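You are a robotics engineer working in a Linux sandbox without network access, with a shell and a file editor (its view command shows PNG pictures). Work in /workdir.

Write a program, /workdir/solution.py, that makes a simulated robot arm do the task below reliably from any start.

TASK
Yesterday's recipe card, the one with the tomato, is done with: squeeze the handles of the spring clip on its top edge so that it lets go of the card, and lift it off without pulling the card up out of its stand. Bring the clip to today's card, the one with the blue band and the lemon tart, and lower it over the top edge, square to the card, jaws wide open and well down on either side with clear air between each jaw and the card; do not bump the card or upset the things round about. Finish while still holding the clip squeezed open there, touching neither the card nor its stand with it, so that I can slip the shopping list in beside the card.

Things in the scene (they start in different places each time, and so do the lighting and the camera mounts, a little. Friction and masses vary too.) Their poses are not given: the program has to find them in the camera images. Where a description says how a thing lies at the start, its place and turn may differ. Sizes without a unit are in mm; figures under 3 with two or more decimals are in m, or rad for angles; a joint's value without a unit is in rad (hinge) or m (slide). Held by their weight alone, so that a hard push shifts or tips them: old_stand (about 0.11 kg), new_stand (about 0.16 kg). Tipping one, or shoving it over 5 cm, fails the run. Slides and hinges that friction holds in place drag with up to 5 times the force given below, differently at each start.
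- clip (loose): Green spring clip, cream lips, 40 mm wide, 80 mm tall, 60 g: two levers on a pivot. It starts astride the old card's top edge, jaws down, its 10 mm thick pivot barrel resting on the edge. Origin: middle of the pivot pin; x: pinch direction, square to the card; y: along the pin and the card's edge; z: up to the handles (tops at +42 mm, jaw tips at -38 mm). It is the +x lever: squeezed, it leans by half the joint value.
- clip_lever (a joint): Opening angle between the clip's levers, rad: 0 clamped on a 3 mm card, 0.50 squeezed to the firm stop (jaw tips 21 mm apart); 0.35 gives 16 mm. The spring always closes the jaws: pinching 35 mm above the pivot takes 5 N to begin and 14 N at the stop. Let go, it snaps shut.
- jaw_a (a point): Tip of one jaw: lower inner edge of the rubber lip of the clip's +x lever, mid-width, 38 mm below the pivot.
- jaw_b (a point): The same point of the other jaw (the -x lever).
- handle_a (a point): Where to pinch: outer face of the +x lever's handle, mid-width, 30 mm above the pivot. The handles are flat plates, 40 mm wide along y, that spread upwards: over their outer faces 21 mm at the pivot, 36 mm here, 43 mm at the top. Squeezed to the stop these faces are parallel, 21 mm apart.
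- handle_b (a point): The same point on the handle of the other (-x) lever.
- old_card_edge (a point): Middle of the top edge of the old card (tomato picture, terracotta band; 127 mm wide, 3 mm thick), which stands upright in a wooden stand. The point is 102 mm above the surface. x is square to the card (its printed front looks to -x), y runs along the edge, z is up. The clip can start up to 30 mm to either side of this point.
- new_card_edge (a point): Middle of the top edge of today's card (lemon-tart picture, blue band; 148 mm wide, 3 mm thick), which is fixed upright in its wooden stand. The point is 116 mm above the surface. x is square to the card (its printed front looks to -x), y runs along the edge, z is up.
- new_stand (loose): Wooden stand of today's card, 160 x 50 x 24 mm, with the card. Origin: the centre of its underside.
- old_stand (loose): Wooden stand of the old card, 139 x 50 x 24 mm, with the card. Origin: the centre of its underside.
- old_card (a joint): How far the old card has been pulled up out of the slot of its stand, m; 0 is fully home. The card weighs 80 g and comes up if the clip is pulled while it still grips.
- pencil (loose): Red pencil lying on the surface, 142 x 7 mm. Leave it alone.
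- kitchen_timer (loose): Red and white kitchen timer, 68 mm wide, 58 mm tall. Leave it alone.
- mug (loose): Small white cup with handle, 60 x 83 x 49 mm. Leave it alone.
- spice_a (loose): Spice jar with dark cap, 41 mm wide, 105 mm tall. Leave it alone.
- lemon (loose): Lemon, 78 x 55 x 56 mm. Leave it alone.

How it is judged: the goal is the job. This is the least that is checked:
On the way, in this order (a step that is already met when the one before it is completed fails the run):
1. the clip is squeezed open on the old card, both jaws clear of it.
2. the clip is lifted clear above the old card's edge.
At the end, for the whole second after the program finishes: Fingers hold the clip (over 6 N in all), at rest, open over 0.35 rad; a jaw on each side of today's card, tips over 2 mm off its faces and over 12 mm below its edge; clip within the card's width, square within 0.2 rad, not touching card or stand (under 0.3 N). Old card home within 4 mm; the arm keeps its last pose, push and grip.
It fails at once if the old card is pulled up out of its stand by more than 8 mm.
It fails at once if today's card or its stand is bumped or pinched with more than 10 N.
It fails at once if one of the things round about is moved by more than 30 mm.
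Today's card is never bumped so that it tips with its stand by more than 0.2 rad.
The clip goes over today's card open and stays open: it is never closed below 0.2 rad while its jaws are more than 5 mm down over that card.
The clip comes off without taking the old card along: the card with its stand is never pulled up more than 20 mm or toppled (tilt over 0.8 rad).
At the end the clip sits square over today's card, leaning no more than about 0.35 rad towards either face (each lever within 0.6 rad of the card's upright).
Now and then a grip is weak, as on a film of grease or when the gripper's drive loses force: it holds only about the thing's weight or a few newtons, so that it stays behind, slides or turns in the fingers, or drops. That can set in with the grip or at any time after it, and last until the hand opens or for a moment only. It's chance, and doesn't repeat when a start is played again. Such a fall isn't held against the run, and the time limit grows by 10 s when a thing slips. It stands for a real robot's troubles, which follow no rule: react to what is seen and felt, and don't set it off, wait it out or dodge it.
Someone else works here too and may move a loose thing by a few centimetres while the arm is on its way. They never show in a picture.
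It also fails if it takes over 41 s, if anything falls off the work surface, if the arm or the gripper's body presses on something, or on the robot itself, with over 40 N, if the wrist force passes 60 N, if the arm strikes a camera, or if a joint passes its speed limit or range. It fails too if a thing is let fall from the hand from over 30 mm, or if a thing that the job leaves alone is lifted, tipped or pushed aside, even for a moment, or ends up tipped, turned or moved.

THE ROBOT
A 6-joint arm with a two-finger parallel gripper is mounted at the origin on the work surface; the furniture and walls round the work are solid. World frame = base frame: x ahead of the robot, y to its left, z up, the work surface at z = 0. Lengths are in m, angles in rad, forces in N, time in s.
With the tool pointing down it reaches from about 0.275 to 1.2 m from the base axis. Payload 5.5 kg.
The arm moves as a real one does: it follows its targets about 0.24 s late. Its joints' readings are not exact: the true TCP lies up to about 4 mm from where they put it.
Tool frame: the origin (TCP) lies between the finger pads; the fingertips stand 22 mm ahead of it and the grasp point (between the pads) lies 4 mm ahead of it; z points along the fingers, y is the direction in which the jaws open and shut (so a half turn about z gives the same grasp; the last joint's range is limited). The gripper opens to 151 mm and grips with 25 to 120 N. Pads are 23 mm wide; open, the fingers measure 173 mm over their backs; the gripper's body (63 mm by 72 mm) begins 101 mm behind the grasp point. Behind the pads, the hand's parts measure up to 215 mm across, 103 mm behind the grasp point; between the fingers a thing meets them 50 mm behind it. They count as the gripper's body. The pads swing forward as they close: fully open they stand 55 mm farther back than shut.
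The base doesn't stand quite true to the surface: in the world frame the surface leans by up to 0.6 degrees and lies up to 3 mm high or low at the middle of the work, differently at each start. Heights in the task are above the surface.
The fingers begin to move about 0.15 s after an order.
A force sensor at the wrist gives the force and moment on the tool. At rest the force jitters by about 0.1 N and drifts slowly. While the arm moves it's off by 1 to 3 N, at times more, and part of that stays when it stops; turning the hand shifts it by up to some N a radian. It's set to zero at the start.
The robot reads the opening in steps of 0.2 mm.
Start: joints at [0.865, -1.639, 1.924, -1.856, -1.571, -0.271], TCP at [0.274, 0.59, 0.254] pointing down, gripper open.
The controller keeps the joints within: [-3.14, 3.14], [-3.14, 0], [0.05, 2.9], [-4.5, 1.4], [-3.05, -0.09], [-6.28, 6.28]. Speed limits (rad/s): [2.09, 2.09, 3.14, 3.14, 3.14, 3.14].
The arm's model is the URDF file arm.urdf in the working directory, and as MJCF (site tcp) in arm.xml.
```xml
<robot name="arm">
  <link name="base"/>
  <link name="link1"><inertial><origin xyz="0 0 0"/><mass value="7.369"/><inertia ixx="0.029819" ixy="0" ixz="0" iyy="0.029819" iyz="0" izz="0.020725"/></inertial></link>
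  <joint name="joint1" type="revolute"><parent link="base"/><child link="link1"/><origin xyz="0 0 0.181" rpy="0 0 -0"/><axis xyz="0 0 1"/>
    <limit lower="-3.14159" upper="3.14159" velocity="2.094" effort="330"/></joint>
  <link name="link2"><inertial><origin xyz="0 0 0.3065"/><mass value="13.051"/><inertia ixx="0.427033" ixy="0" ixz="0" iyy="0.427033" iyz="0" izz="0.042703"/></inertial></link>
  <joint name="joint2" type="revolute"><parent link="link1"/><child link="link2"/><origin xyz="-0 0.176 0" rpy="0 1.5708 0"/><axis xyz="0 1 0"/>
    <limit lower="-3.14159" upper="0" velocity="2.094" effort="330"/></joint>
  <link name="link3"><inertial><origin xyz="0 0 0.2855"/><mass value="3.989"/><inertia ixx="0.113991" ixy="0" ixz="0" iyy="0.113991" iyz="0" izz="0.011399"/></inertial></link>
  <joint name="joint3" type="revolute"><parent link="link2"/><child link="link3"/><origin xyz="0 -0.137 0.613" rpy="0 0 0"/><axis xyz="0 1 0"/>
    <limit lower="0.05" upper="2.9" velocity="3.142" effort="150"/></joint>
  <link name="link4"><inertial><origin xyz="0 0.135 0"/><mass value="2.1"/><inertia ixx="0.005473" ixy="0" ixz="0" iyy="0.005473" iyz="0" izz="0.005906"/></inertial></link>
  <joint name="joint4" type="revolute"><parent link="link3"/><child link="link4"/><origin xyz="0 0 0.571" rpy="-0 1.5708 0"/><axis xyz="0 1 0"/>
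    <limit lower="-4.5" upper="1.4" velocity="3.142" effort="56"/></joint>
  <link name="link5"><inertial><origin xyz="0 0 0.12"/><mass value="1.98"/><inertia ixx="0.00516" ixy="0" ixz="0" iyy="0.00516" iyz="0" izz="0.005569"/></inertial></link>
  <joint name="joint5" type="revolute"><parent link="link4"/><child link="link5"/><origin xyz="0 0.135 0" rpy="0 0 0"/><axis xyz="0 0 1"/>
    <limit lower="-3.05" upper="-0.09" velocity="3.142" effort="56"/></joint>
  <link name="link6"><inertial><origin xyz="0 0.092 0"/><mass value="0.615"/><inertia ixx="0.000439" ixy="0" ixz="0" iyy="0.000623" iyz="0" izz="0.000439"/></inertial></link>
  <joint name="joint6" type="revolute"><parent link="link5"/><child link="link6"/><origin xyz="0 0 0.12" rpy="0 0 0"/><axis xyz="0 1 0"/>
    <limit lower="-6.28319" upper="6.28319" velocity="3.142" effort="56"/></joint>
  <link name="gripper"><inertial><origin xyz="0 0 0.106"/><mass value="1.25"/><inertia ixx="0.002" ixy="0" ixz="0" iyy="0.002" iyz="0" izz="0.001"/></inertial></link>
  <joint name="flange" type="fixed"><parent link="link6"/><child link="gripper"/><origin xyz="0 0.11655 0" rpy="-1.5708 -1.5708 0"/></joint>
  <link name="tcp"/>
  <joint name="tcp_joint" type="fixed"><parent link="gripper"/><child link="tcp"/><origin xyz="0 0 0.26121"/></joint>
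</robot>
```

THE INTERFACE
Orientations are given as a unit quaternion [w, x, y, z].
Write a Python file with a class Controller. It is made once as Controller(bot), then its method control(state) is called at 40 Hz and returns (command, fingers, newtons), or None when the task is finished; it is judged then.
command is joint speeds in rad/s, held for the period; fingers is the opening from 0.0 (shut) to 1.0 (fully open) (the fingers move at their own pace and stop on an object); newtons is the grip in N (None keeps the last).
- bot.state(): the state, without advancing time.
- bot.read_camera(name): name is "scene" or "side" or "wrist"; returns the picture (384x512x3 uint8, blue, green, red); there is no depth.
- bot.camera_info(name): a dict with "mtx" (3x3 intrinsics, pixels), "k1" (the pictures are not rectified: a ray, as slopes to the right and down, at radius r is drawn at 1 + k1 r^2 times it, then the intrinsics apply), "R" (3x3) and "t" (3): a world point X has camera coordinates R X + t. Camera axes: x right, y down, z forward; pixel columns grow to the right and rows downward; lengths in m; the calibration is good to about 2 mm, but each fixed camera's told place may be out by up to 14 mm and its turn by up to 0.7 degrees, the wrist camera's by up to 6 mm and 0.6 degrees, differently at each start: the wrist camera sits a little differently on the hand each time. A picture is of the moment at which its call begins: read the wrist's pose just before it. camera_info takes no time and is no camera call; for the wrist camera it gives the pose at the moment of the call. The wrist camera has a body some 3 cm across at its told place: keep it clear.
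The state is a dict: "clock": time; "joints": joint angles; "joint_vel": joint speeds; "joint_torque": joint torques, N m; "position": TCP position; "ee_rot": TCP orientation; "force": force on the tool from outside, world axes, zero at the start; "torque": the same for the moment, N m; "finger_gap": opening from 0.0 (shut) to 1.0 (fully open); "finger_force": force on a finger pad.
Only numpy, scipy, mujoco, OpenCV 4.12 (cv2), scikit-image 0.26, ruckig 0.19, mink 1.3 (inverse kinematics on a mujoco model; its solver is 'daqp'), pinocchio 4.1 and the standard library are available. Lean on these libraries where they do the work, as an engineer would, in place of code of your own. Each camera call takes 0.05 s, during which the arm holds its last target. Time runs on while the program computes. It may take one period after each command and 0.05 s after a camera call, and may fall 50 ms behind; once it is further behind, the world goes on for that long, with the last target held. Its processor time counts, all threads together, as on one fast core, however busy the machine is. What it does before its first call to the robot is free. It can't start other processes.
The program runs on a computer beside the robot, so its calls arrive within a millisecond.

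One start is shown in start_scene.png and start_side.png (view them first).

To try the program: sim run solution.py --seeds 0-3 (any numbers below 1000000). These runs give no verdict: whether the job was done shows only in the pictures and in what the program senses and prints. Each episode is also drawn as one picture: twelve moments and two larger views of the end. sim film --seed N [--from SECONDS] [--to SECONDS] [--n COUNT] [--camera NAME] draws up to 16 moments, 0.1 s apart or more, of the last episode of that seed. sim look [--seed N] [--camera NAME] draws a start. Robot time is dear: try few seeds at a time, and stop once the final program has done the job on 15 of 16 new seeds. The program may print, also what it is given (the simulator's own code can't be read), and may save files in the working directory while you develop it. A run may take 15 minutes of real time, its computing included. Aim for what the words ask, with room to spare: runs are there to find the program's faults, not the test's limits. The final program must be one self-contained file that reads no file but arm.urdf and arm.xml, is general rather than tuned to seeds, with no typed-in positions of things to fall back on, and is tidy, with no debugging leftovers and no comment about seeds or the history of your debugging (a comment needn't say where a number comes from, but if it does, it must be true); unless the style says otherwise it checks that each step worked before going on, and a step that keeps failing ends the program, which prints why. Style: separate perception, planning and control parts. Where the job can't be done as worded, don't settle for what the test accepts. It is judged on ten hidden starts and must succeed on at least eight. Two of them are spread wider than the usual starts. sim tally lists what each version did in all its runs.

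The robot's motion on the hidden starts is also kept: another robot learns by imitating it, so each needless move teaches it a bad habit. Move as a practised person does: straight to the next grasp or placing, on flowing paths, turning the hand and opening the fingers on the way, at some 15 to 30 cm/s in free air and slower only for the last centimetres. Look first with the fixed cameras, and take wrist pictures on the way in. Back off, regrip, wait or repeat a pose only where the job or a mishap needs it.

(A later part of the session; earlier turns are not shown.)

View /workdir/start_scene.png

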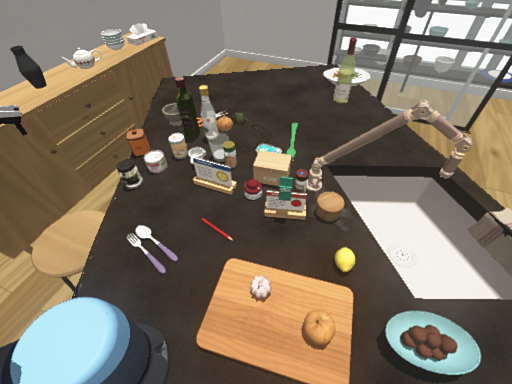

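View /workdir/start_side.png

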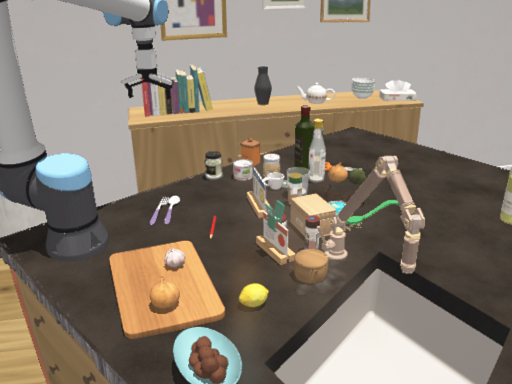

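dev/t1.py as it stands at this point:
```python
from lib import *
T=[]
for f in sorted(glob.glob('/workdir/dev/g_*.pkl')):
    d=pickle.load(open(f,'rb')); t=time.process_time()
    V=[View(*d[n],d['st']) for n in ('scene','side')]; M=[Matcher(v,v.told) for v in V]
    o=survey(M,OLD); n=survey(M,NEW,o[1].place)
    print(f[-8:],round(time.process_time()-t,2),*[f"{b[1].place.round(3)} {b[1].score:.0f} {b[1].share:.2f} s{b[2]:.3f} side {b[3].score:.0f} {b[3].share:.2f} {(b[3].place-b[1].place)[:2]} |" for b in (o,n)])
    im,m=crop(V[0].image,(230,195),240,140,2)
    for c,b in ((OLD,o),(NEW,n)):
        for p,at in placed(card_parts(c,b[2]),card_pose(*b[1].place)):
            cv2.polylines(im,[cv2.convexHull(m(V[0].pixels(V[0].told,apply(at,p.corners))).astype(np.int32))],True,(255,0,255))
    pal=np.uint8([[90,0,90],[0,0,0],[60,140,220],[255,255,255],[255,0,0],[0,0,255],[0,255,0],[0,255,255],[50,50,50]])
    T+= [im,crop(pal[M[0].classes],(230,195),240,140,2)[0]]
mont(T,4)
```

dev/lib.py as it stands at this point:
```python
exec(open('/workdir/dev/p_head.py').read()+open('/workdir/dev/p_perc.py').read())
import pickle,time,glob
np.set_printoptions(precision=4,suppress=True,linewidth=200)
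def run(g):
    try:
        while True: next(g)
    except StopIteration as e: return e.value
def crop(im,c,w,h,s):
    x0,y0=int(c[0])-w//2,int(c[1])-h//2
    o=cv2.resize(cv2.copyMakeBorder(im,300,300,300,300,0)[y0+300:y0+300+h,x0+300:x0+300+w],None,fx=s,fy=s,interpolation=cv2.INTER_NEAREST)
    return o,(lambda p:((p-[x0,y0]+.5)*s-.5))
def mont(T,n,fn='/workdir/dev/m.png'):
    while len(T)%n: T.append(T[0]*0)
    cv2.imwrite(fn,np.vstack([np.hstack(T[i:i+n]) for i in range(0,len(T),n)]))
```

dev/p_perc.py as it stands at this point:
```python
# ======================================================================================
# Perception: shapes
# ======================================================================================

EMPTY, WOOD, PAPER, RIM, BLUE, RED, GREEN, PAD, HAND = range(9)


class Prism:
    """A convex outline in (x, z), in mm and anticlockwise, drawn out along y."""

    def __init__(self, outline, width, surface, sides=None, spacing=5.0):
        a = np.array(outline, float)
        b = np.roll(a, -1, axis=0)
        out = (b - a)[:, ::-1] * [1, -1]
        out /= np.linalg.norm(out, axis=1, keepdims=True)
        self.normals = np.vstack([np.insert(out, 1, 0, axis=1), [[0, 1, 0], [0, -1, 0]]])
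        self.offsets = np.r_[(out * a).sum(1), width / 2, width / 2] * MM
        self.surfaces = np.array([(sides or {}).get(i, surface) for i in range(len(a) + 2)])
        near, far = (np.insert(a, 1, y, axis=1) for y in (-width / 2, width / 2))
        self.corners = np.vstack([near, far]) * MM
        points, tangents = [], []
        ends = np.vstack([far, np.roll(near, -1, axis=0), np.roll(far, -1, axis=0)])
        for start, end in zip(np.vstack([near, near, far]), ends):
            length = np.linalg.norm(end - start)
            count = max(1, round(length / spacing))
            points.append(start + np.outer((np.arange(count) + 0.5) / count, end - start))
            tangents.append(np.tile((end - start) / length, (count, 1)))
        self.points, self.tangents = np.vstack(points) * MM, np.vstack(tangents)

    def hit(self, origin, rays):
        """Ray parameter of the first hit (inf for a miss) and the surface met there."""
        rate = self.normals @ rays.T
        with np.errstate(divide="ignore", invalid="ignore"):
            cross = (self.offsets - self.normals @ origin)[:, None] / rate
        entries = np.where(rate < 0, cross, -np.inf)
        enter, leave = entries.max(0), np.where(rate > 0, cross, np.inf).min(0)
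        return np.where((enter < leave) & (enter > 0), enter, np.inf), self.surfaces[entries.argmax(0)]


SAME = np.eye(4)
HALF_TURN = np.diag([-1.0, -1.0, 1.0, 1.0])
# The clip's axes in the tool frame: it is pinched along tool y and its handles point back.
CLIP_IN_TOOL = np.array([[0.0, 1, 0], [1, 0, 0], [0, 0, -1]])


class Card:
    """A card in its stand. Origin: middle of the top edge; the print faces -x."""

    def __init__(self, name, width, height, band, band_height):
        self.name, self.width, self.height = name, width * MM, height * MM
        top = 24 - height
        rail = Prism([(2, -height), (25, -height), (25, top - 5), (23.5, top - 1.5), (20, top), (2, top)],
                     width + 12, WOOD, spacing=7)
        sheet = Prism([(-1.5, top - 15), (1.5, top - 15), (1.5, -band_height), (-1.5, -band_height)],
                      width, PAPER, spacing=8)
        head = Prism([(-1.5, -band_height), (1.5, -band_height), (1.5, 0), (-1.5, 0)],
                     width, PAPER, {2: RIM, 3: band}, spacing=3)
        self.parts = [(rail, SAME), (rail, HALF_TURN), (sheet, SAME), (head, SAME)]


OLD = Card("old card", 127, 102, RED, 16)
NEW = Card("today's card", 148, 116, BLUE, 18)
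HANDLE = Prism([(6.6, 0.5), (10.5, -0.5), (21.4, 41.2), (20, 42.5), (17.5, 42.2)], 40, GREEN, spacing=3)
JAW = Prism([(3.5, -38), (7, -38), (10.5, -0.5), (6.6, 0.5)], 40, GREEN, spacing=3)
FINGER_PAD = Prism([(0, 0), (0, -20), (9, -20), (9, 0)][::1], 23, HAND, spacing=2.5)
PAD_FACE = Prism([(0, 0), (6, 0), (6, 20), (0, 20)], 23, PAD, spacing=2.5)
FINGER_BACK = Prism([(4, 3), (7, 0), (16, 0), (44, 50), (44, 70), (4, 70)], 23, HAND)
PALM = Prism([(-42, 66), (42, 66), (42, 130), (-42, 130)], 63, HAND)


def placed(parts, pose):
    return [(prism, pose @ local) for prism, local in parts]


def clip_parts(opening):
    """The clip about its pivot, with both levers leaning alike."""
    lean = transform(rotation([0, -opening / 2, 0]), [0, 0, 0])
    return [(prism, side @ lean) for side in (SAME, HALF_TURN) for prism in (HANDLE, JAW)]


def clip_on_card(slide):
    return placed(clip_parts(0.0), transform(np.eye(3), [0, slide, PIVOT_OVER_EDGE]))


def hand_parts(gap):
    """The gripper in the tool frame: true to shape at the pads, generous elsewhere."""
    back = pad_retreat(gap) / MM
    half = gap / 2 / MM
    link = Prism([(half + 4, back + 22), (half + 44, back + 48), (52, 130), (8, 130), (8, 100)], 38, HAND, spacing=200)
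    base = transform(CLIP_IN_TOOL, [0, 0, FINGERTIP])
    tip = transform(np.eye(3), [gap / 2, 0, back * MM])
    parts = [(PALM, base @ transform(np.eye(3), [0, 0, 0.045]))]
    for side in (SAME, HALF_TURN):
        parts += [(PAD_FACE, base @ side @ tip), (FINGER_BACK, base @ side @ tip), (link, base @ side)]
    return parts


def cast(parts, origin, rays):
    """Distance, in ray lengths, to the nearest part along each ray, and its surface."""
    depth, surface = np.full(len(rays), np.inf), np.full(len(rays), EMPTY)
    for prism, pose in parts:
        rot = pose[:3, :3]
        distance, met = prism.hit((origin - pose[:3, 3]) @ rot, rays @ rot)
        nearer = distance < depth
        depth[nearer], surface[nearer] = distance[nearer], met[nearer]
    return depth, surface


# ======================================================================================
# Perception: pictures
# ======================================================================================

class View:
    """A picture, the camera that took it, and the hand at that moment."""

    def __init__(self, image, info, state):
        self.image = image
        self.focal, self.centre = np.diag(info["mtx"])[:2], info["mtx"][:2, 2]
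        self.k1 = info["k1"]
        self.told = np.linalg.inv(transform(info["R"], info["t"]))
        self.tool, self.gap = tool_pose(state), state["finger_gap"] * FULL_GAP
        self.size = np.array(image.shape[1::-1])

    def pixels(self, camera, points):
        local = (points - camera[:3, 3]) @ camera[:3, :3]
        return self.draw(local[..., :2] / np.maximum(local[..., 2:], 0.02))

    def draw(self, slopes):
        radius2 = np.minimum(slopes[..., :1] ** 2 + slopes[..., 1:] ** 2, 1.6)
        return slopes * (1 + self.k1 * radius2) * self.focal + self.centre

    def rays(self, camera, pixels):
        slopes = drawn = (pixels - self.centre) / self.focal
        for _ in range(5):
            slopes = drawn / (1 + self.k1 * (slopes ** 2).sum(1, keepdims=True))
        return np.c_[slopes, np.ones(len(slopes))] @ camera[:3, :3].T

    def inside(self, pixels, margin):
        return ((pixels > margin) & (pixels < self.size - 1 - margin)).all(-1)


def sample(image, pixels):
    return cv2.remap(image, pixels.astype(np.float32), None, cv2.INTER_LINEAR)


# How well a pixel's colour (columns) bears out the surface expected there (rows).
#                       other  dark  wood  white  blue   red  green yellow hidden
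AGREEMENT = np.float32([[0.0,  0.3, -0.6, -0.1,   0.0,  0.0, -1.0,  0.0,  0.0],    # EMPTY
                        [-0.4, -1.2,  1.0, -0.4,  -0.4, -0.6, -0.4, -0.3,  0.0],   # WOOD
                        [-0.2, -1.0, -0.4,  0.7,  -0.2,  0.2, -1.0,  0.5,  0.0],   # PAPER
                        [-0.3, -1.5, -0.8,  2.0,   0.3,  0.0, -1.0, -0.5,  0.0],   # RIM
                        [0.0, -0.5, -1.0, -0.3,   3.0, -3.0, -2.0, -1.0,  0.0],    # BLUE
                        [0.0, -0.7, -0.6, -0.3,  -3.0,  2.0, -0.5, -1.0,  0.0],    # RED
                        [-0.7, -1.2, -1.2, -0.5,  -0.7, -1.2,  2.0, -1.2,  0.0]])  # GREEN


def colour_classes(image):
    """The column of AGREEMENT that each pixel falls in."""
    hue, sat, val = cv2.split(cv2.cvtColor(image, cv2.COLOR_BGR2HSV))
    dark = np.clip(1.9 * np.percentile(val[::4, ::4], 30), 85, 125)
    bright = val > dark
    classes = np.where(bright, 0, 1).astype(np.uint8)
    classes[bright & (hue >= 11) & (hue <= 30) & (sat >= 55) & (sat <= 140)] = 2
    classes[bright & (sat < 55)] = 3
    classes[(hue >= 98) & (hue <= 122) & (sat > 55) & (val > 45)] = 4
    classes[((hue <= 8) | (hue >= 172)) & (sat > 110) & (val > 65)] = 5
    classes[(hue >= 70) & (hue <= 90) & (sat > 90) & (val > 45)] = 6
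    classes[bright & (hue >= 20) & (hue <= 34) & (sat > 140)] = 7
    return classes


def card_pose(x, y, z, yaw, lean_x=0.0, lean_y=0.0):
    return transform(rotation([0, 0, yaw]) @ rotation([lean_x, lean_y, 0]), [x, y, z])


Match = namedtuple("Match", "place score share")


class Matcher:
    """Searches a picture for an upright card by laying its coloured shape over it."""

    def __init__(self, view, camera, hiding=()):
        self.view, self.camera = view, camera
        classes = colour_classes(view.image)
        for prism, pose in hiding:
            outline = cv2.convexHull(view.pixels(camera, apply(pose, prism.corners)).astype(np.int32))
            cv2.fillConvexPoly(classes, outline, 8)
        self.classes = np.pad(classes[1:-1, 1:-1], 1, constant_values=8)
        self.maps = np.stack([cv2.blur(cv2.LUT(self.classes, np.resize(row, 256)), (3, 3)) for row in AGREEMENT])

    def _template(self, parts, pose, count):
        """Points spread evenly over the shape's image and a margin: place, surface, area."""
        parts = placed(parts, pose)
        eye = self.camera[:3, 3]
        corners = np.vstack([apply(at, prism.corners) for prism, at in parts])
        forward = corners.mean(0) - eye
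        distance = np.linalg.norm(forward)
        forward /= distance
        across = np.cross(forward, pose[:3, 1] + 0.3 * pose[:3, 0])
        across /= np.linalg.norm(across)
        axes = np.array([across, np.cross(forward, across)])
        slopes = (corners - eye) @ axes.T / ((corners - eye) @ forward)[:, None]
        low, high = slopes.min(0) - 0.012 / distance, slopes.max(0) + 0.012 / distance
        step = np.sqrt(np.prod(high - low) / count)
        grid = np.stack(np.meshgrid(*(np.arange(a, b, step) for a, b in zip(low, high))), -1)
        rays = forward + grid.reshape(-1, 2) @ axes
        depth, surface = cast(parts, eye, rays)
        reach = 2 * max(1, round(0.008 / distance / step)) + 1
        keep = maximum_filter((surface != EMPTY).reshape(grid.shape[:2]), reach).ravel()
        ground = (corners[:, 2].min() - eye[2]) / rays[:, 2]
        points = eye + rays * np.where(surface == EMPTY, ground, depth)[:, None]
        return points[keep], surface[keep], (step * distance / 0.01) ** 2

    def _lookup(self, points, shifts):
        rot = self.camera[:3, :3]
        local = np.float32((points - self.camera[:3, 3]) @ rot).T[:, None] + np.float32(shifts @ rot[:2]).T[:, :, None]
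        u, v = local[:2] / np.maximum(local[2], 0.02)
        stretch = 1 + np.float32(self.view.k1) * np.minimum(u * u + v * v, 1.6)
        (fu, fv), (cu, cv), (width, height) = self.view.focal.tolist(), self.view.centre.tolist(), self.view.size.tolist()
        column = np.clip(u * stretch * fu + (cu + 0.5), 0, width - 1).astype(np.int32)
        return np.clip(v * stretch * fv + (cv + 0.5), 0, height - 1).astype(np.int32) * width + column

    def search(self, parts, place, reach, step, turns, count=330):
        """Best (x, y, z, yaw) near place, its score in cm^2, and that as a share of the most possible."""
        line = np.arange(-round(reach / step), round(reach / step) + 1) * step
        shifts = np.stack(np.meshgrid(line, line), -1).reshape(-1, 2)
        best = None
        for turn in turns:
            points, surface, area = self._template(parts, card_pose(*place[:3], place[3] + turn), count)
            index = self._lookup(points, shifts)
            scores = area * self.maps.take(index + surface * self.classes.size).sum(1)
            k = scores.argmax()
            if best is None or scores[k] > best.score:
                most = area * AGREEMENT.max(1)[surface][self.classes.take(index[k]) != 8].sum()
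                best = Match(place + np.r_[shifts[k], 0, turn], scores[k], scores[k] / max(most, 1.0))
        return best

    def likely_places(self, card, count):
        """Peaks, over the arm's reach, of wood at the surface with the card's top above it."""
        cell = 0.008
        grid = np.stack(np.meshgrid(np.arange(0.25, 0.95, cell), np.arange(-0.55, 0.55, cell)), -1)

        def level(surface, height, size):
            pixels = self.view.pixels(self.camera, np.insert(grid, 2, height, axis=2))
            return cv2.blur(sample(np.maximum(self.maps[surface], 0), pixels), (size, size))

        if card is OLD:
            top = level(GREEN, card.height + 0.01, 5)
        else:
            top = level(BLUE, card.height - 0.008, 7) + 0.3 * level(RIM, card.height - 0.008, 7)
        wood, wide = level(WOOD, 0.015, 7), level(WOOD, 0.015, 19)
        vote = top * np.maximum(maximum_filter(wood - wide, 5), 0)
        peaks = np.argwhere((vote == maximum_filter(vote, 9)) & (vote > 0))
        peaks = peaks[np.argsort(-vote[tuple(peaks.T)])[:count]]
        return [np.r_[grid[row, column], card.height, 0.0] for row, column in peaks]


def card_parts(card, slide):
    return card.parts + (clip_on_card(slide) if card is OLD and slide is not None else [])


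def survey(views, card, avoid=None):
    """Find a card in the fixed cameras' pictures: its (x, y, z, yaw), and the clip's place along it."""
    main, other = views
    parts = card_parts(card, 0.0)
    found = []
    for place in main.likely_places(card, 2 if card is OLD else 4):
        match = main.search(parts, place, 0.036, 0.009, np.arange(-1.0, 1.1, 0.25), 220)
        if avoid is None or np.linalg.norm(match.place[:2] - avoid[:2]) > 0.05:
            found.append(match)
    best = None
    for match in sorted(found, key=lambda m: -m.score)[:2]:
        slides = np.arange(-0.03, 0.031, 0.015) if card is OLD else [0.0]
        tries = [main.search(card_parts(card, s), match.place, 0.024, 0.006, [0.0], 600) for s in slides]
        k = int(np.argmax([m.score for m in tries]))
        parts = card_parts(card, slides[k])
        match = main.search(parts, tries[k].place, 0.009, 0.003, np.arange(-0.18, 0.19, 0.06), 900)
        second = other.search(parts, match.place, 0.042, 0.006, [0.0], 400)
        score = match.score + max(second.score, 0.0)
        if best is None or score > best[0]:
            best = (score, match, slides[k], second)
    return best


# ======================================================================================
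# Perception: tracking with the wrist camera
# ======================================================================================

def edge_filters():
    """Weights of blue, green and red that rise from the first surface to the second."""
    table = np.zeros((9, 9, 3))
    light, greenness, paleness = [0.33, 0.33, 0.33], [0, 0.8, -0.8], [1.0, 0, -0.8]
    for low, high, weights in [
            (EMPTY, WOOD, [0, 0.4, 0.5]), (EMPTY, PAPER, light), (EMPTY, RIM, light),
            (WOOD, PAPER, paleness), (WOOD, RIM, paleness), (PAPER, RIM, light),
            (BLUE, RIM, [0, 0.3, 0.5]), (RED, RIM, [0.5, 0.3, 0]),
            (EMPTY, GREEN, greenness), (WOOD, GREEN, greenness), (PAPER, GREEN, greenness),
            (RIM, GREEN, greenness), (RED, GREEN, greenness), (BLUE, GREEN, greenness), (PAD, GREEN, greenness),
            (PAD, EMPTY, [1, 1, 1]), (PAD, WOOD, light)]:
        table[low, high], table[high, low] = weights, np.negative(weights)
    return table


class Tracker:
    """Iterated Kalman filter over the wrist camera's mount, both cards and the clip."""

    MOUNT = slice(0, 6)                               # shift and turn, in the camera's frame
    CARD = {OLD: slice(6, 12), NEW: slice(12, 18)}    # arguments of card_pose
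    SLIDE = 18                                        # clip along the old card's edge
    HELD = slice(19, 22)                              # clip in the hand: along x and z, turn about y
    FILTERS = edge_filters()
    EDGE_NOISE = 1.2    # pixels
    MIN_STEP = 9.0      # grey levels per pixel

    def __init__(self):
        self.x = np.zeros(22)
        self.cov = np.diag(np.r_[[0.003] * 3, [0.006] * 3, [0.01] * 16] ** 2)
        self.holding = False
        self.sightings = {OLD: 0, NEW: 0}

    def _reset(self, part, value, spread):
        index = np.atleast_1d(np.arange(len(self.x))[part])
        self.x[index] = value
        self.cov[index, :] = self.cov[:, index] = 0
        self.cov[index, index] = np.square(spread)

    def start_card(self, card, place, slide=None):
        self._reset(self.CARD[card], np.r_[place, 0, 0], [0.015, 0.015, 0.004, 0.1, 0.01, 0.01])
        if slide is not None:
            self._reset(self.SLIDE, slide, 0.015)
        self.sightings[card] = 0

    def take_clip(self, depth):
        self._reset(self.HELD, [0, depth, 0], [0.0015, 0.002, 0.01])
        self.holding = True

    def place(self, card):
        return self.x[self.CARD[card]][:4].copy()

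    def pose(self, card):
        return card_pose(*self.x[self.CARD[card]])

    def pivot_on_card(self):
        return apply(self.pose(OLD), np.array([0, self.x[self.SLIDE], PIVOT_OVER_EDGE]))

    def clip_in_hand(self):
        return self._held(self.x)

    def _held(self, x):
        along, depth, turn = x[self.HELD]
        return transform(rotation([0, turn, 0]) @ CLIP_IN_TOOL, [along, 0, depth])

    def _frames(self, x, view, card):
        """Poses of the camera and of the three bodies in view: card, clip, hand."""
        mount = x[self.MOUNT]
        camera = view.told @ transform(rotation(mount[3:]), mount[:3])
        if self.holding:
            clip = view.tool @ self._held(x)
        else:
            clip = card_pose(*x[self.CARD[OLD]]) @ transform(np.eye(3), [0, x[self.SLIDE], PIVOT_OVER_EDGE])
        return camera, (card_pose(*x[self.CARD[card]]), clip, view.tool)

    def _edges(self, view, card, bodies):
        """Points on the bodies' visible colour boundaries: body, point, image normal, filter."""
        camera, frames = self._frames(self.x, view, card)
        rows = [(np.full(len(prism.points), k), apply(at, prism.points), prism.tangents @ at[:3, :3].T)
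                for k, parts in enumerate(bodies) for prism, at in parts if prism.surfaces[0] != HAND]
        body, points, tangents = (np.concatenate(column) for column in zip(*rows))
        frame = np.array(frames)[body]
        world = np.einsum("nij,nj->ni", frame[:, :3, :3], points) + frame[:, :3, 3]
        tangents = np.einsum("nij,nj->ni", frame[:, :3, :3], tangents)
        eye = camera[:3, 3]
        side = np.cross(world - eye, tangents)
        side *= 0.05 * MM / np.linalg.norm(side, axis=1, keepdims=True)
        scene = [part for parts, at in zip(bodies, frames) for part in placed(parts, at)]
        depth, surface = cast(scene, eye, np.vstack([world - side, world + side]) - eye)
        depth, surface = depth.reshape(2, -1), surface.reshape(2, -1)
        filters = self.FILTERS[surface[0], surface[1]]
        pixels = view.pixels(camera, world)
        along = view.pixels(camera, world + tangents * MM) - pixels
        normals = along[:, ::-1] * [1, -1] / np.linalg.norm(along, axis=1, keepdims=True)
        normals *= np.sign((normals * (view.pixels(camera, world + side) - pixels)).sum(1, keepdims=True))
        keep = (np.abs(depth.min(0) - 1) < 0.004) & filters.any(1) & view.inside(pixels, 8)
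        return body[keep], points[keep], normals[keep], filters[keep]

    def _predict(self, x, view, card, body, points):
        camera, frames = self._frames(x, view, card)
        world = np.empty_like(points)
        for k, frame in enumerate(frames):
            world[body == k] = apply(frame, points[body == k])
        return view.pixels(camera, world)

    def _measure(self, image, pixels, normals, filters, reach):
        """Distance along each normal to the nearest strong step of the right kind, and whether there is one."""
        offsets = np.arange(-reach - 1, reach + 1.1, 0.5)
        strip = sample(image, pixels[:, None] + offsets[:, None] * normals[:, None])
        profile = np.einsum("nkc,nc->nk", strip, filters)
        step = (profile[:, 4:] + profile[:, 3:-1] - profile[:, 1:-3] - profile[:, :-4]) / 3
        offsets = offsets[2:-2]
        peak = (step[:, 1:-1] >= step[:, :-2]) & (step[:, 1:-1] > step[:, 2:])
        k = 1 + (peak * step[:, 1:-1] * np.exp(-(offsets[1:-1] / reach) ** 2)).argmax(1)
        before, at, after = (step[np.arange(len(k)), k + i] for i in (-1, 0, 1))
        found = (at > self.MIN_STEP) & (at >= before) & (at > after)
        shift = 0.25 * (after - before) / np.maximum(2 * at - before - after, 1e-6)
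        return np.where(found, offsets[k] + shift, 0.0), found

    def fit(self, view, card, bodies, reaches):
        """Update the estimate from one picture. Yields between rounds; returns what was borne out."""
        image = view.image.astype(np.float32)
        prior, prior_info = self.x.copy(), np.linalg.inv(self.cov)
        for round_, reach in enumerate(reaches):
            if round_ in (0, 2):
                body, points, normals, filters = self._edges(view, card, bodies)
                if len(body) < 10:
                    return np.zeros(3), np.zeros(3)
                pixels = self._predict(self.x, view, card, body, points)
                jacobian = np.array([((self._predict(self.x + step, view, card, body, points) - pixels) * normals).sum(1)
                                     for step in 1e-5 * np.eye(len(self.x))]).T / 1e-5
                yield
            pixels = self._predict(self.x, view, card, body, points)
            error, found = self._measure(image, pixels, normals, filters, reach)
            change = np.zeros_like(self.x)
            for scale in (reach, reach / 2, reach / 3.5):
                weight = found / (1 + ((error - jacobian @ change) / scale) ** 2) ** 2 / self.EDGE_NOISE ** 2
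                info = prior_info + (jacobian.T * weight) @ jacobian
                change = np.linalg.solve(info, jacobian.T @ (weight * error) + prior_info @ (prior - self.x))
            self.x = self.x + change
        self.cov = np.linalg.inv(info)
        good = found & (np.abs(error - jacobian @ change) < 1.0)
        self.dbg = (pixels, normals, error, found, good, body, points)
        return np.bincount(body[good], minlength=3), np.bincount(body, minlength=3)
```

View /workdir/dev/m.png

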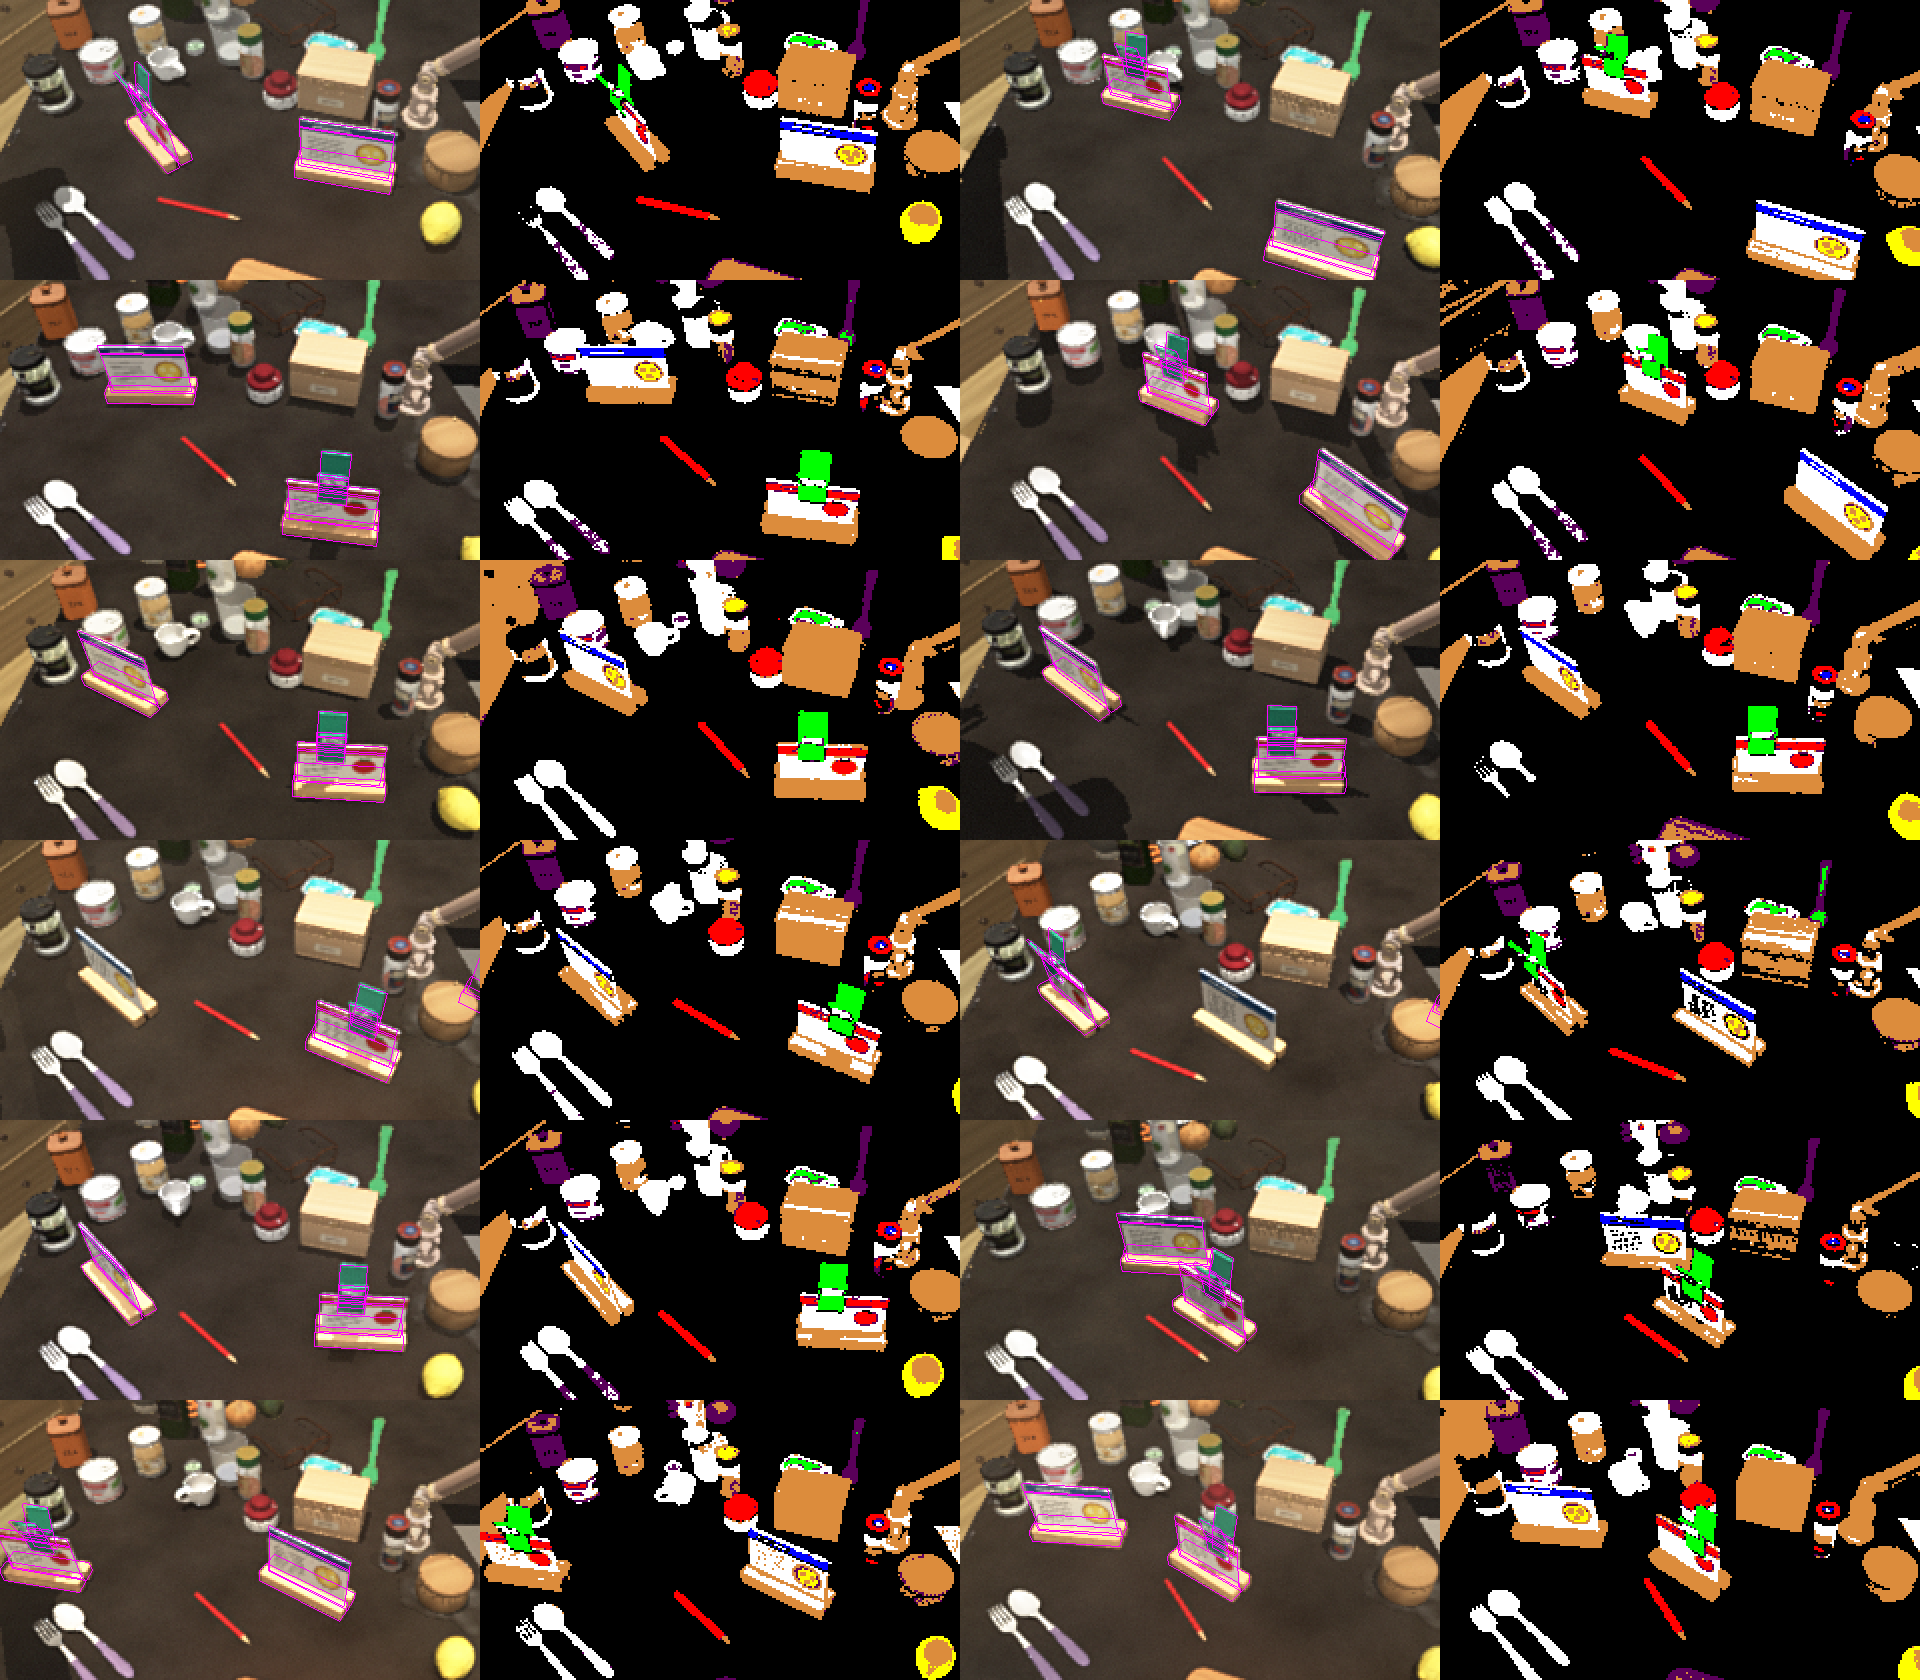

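```bash
cd /workdir/dev; python - <<'E'
s=open('p_perc.py').read()
s=s.replace("""    classes[bright & (sat < 55)] = 3
""","""    classes[bright & (sat < 55)] = 3
    classes[(val > 225) & (hue >= 15) & (hue <= 34) & (sat >= 25) & (sat < 55)] = 2    # wood in glare
""").replace("np.clip(1.9 * np.percentile(val[::4, ::4], 30), 85, 125)","np.clip(1.6 * np.percentile(val[::4, ::4], 30), 85, 125)")
s=s.replace("2 if card is OLD else 4","3 if card is OLD else 8").replace("0.3 * level(RIM","0.1 * level(RIM")
s=s.replace("FINGER_PAD = Prism([(0, 0), (0, -20), (9, -20), (9, 0)][::1], 23, HAND, spacing=2.5)\n","")
open('p_perc.py','w').write(s)
E
OMP_NUM_THREADS=1 python t1.py
cat > t2.py <<'E'
from lib import *
log,pics=pickle.load(open('ex.pkl','rb'))
V=[View(p[4],p[3],p[2]) for p in pics]
M=[Matcher(v,v.told) for v in (V[2],V[1])]
o=survey(M,OLD); n=survey(M,NEW,o[1].place)
tr=Tracker(); tr.start_card(OLD,o[1].place,o[2]); tr.start_card(NEW,n[1].place)
W=[v for v,p in zip(V,pics) if p[0]=='wrist']
T=[]
for i,card in [(3,NEW),(4,OLD),(5,OLD),(6,OLD),(7,OLD),(8,OLD),(10,OLD),(13,OLD),(14,OLD),(15,NEW),(16,NEW),(17,NEW)]:
    v=W[i]; t=time.process_time()
    cam,_=tr._frames(tr.x,v,card); hp=hand_parts(v.gap)
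    m=Matcher(v,cam,placed(hp,v.tool)); parts=card_parts(card,tr.x[18])
    a=m.search(parts,tr.place(card),.072,.008,[-.3,-.15,0,.15,.3],250); b=m.search(parts,a.place,.008,.002,np.arange(-2,3)*.04,500)
    t1=time.process_time()
    d=b.place-tr.place(card)
    if not tr.sightings[card]: tr.start_card(card,b.place); tr.sightings[card]=1
    r=run(tr.fit(v,card,[card.parts,clip_parts(0) if card is OLD else [],hp],[5,4,2.5,2]))
    print(i,f'{t1-t:.3f} {time.process_time()-t1:.3f}',d,f'{b.score:.0f} {b.share:.2f}',*r,tr.x[:6]*1000,tr.x[tr.CARD[card]],tr.x[18].round(4))
    px,nr,er,fo,go,bo,_=tr.dbg
    im,mp=crop(v.image,v.pixels(cam,tr.pose(card)[:3,3])*.6+.4*np.array([280,190]),160,190,3)
    for p,g,f in zip(px,go,fo): cv2.circle(im,tuple((mp(p)*16).astype(int).tolist()),20,(255,0,0) if g else (0,0,255) if f else (255,0,255),-1,16,4)
    T.append(im)
mont(T,4)
E
OMP_NUM_THREADS=1 python t2.py
```

View /workdir/dev/m.png

```text
/g_0.pkl 0.16 [ 0.486  0.161  0.102 -0.44 ] 62 0.50 s0.030 side 52 0.45 [-0.012  0.006] | [ 0.554 -0.168  0.116  0.19 ] 121 0.66 s0.000 side 85 0.65 [-0.006  0.006] |
/g_1.pkl 0.16 [0.577 0.212 0.102 0.19 ] 105 0.59 s0.000 side 62 0.46 [ 0.006 -0.036] | [ 0.437 -0.232  0.116  0.19 ] 111 0.65 s0.000 side 65 0.55 [ 0.006 -0.024] |
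g_10.pkl 0.15 [ 0.43  -0.185  0.102  0.25 ] 108 0.67 s0.000 side 67 0.51 [-0.006  0.006] | [0.563 0.222 0.116 0.38 ] 129 0.67 s0.000 side 87 0.59 [-0.012 -0.006] |
g_11.pkl 0.14 [0.553 0.11  0.102 0.06 ] 102 0.59 s0.000 side 40 0.36 [0.018 0.024] | [ 0.466 -0.261  0.116 -0.25 ] 110 0.66 s0.000 side 50 0.69 [0.018 0.018] |
/g_2.pkl 0.15 [ 0.492 -0.176  0.102  0.38 ] 111 0.67 s0.015 side 107 0.68 [ 0.    -0.018] | [ 0.507  0.255  0.116 -0.06 ] 81 0.57 s0.000 side 30 0.42 [ 0.    -0.024] |
/g_3.pkl 0.14 [ 0.464 -0.193  0.102  0.43 ] 106 0.64 s0.030 side 102 0.62 [0.018 0.006] | [ 0.469  0.238  0.116 -0.25 ] 79 0.63 s0.000 side 42 0.63 [0.018 0.03 ] |
/g_4.pkl 0.15 [ 0.499 -0.2    0.102  0.   ] 99 0.60 s-0.015 side 45 0.44 [0. 0.] | [ 0.436  0.219  0.116 -0.31 ] 66 0.57 s0.000 side 25 0.34 [-0.006 -0.006] |
/g_5.pkl 0.15 [ 0.458  0.242  0.102 -0.31 ] 66 0.53 s0.015 side 30 0.31 [-0.012  0.03 ] | [ 0.517 -0.052  0.116 -0.25 ] 75 0.49 s0.000 side 45 0.66 [-0.006  0.024] |
/g_6.pkl 0.14 [ 0.529 -0.187  0.102  0.37 ] 107 0.65 s0.015 side 100 0.64 [0.    0.012] | [ 0.442  0.235  0.116 -0.38 ] 65 0.63 s0.000 side 58 0.72 [0.006 0.018] |
/g_7.pkl 0.14 [ 0.479 -0.041  0.102 -0.25 ] 72 0.47 s-0.015 side 43 0.49 [-0.006  0.012] | [0.563 0.097 0.116 0.31 ] 95 0.49 s0.000 side 71 0.48 [0.    0.018] |
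/g_8.pkl 0.15 [0.386 0.306 0.102 0.25 ] 81 0.50 s-0.015 side 25 0.21 [-0.006 -0.024] | [ 0.551 -0.114  0.116 -0.12 ] 94 0.55 s0.000 side 42 0.53 [-0.012 -0.018] |
/g_9.pkl 0.15 [ 0.519 -0.003  0.102 -0.18 ] 96 0.61 s-0.030 side 30 0.34 [-0.012  0.024] | [0.498 0.257 0.116 0.37 ] 91 0.49 s0.000 side 75 0.54 [-0.012  0.03 ] |
3 0.020 0.010 [-0.006  0.004  0.     0.   ] 60 0.50 [157   0  18] [188   0  18] [ 3.3984 -2.2589  0.9056  1.6215  3.5086  0.4177] [ 0.5073  0.2597  0.1169 -0.0723  0.0012  0.0017] 0.015
4 0.023 0.012 [ 0.002 -0.004  0.     0.   ] 37 0.78 [80 21 18] [98 53 18] [ 3.3225 -2.0111  1.0134  2.5945  4.0119  1.6924] [ 0.4945 -0.1771  0.1012  0.4169 -0.0028  0.0045] 0.0192
5 0.022 0.013 [ 0.    -0.004  0.     0.   ] 59 0.62 [161 123  18] [182 161  18] [ 4.0423 -2.5846  0.9524  0.2819  1.3957  8.5075] [ 0.4927 -0.1786  0.0996  0.4036 -0.0017  0.0028] 0.0161
6 0.022 0.014 [0. 0. 0. 0.] 59 0.62 [157 120  17] [183 162  18] [ 4.1392 -2.5948  1.0191  0.2469  1.0519  9.0487] [ 0.4926 -0.1785  0.0996  0.4041 -0.0015  0.0032] 0.016
7 0.025 0.013 [ 0.    -0.002  0.     0.   ] 67 0.68 [145  97  18] [180 148  19] [ 5.4742 -2.8069  0.9639 -0.8416 -4.5481  7.7625] [ 0.4916 -0.1784  0.1002  0.4037 -0.0011  0.009 ] 0.0158
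8 0.023 0.013 [0. 0. 0. 0.] 64 0.65 [146  97  22] [180 135  22] [ 5.6097 -2.7289  0.9744 -0.4875 -5.0701  7.7448] [ 0.4915 -0.1782  0.1001  0.4038 -0.0014  0.0096] 0.0157
10 0.023 0.013 [ 0.    -0.002  0.     0.   ] 50 0.68 [136  77  29] [165 111  33] [ 5.63   -2.7175  0.9523 -0.4022 -5.1542  7.7971] [ 0.4915 -0.1781  0.1002  0.404  -0.0015  0.0098] 0.0156
13 0.026 0.011 [0.002 0.    0.    0.   ] 25 0.85 [25  0 18] [40  0 18] [ 5.5636 -2.5551  0.7808  0.6265 -4.876   8.3179] [ 0.4915 -0.1778  0.1008  0.4033 -0.0007  0.0088] 0.0156
14 0.024 0.013 [0.002 0.    0.    0.   ] 83 0.72 [69 97 13] [124 139  13] [ 5.1043 -2.7647  0.229   0.9752 -2.8135  9.3502] [ 0.4918 -0.1769  0.1023  0.4027 -0.0017  0.0071] 0.0156
15 0.020 0.010 [0. 0. 0. 0.] 81 0.77 [90  0 12] [107   0  12] [ 5.0009 -2.5985  0.2856  1.8337 -2.272  10.263 ] [ 0.5073  0.2588  0.1183 -0.0833  0.0013 -0.0018] 0.0156
16 0.020 0.011 [0. 0. 0. 0.] 70 0.73 [198   0  18] [212   0  18] [ 4.9543 -2.5443  0.3429  2.0555 -2.0851 10.3241] [ 0.5073  0.2588  0.1182 -0.0832  0.0023  0.0009] 0.0156
17 0.019 0.010 [0. 0. 0. 0.] 67 0.70 [190   0  18] [212   0  18] [ 4.9931 -2.5588  0.3534  2.0659 -2.2367 10.3335] [ 0.5073  0.2587  0.1182 -0.0831  0.0033  0.0018] 0.0156
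```

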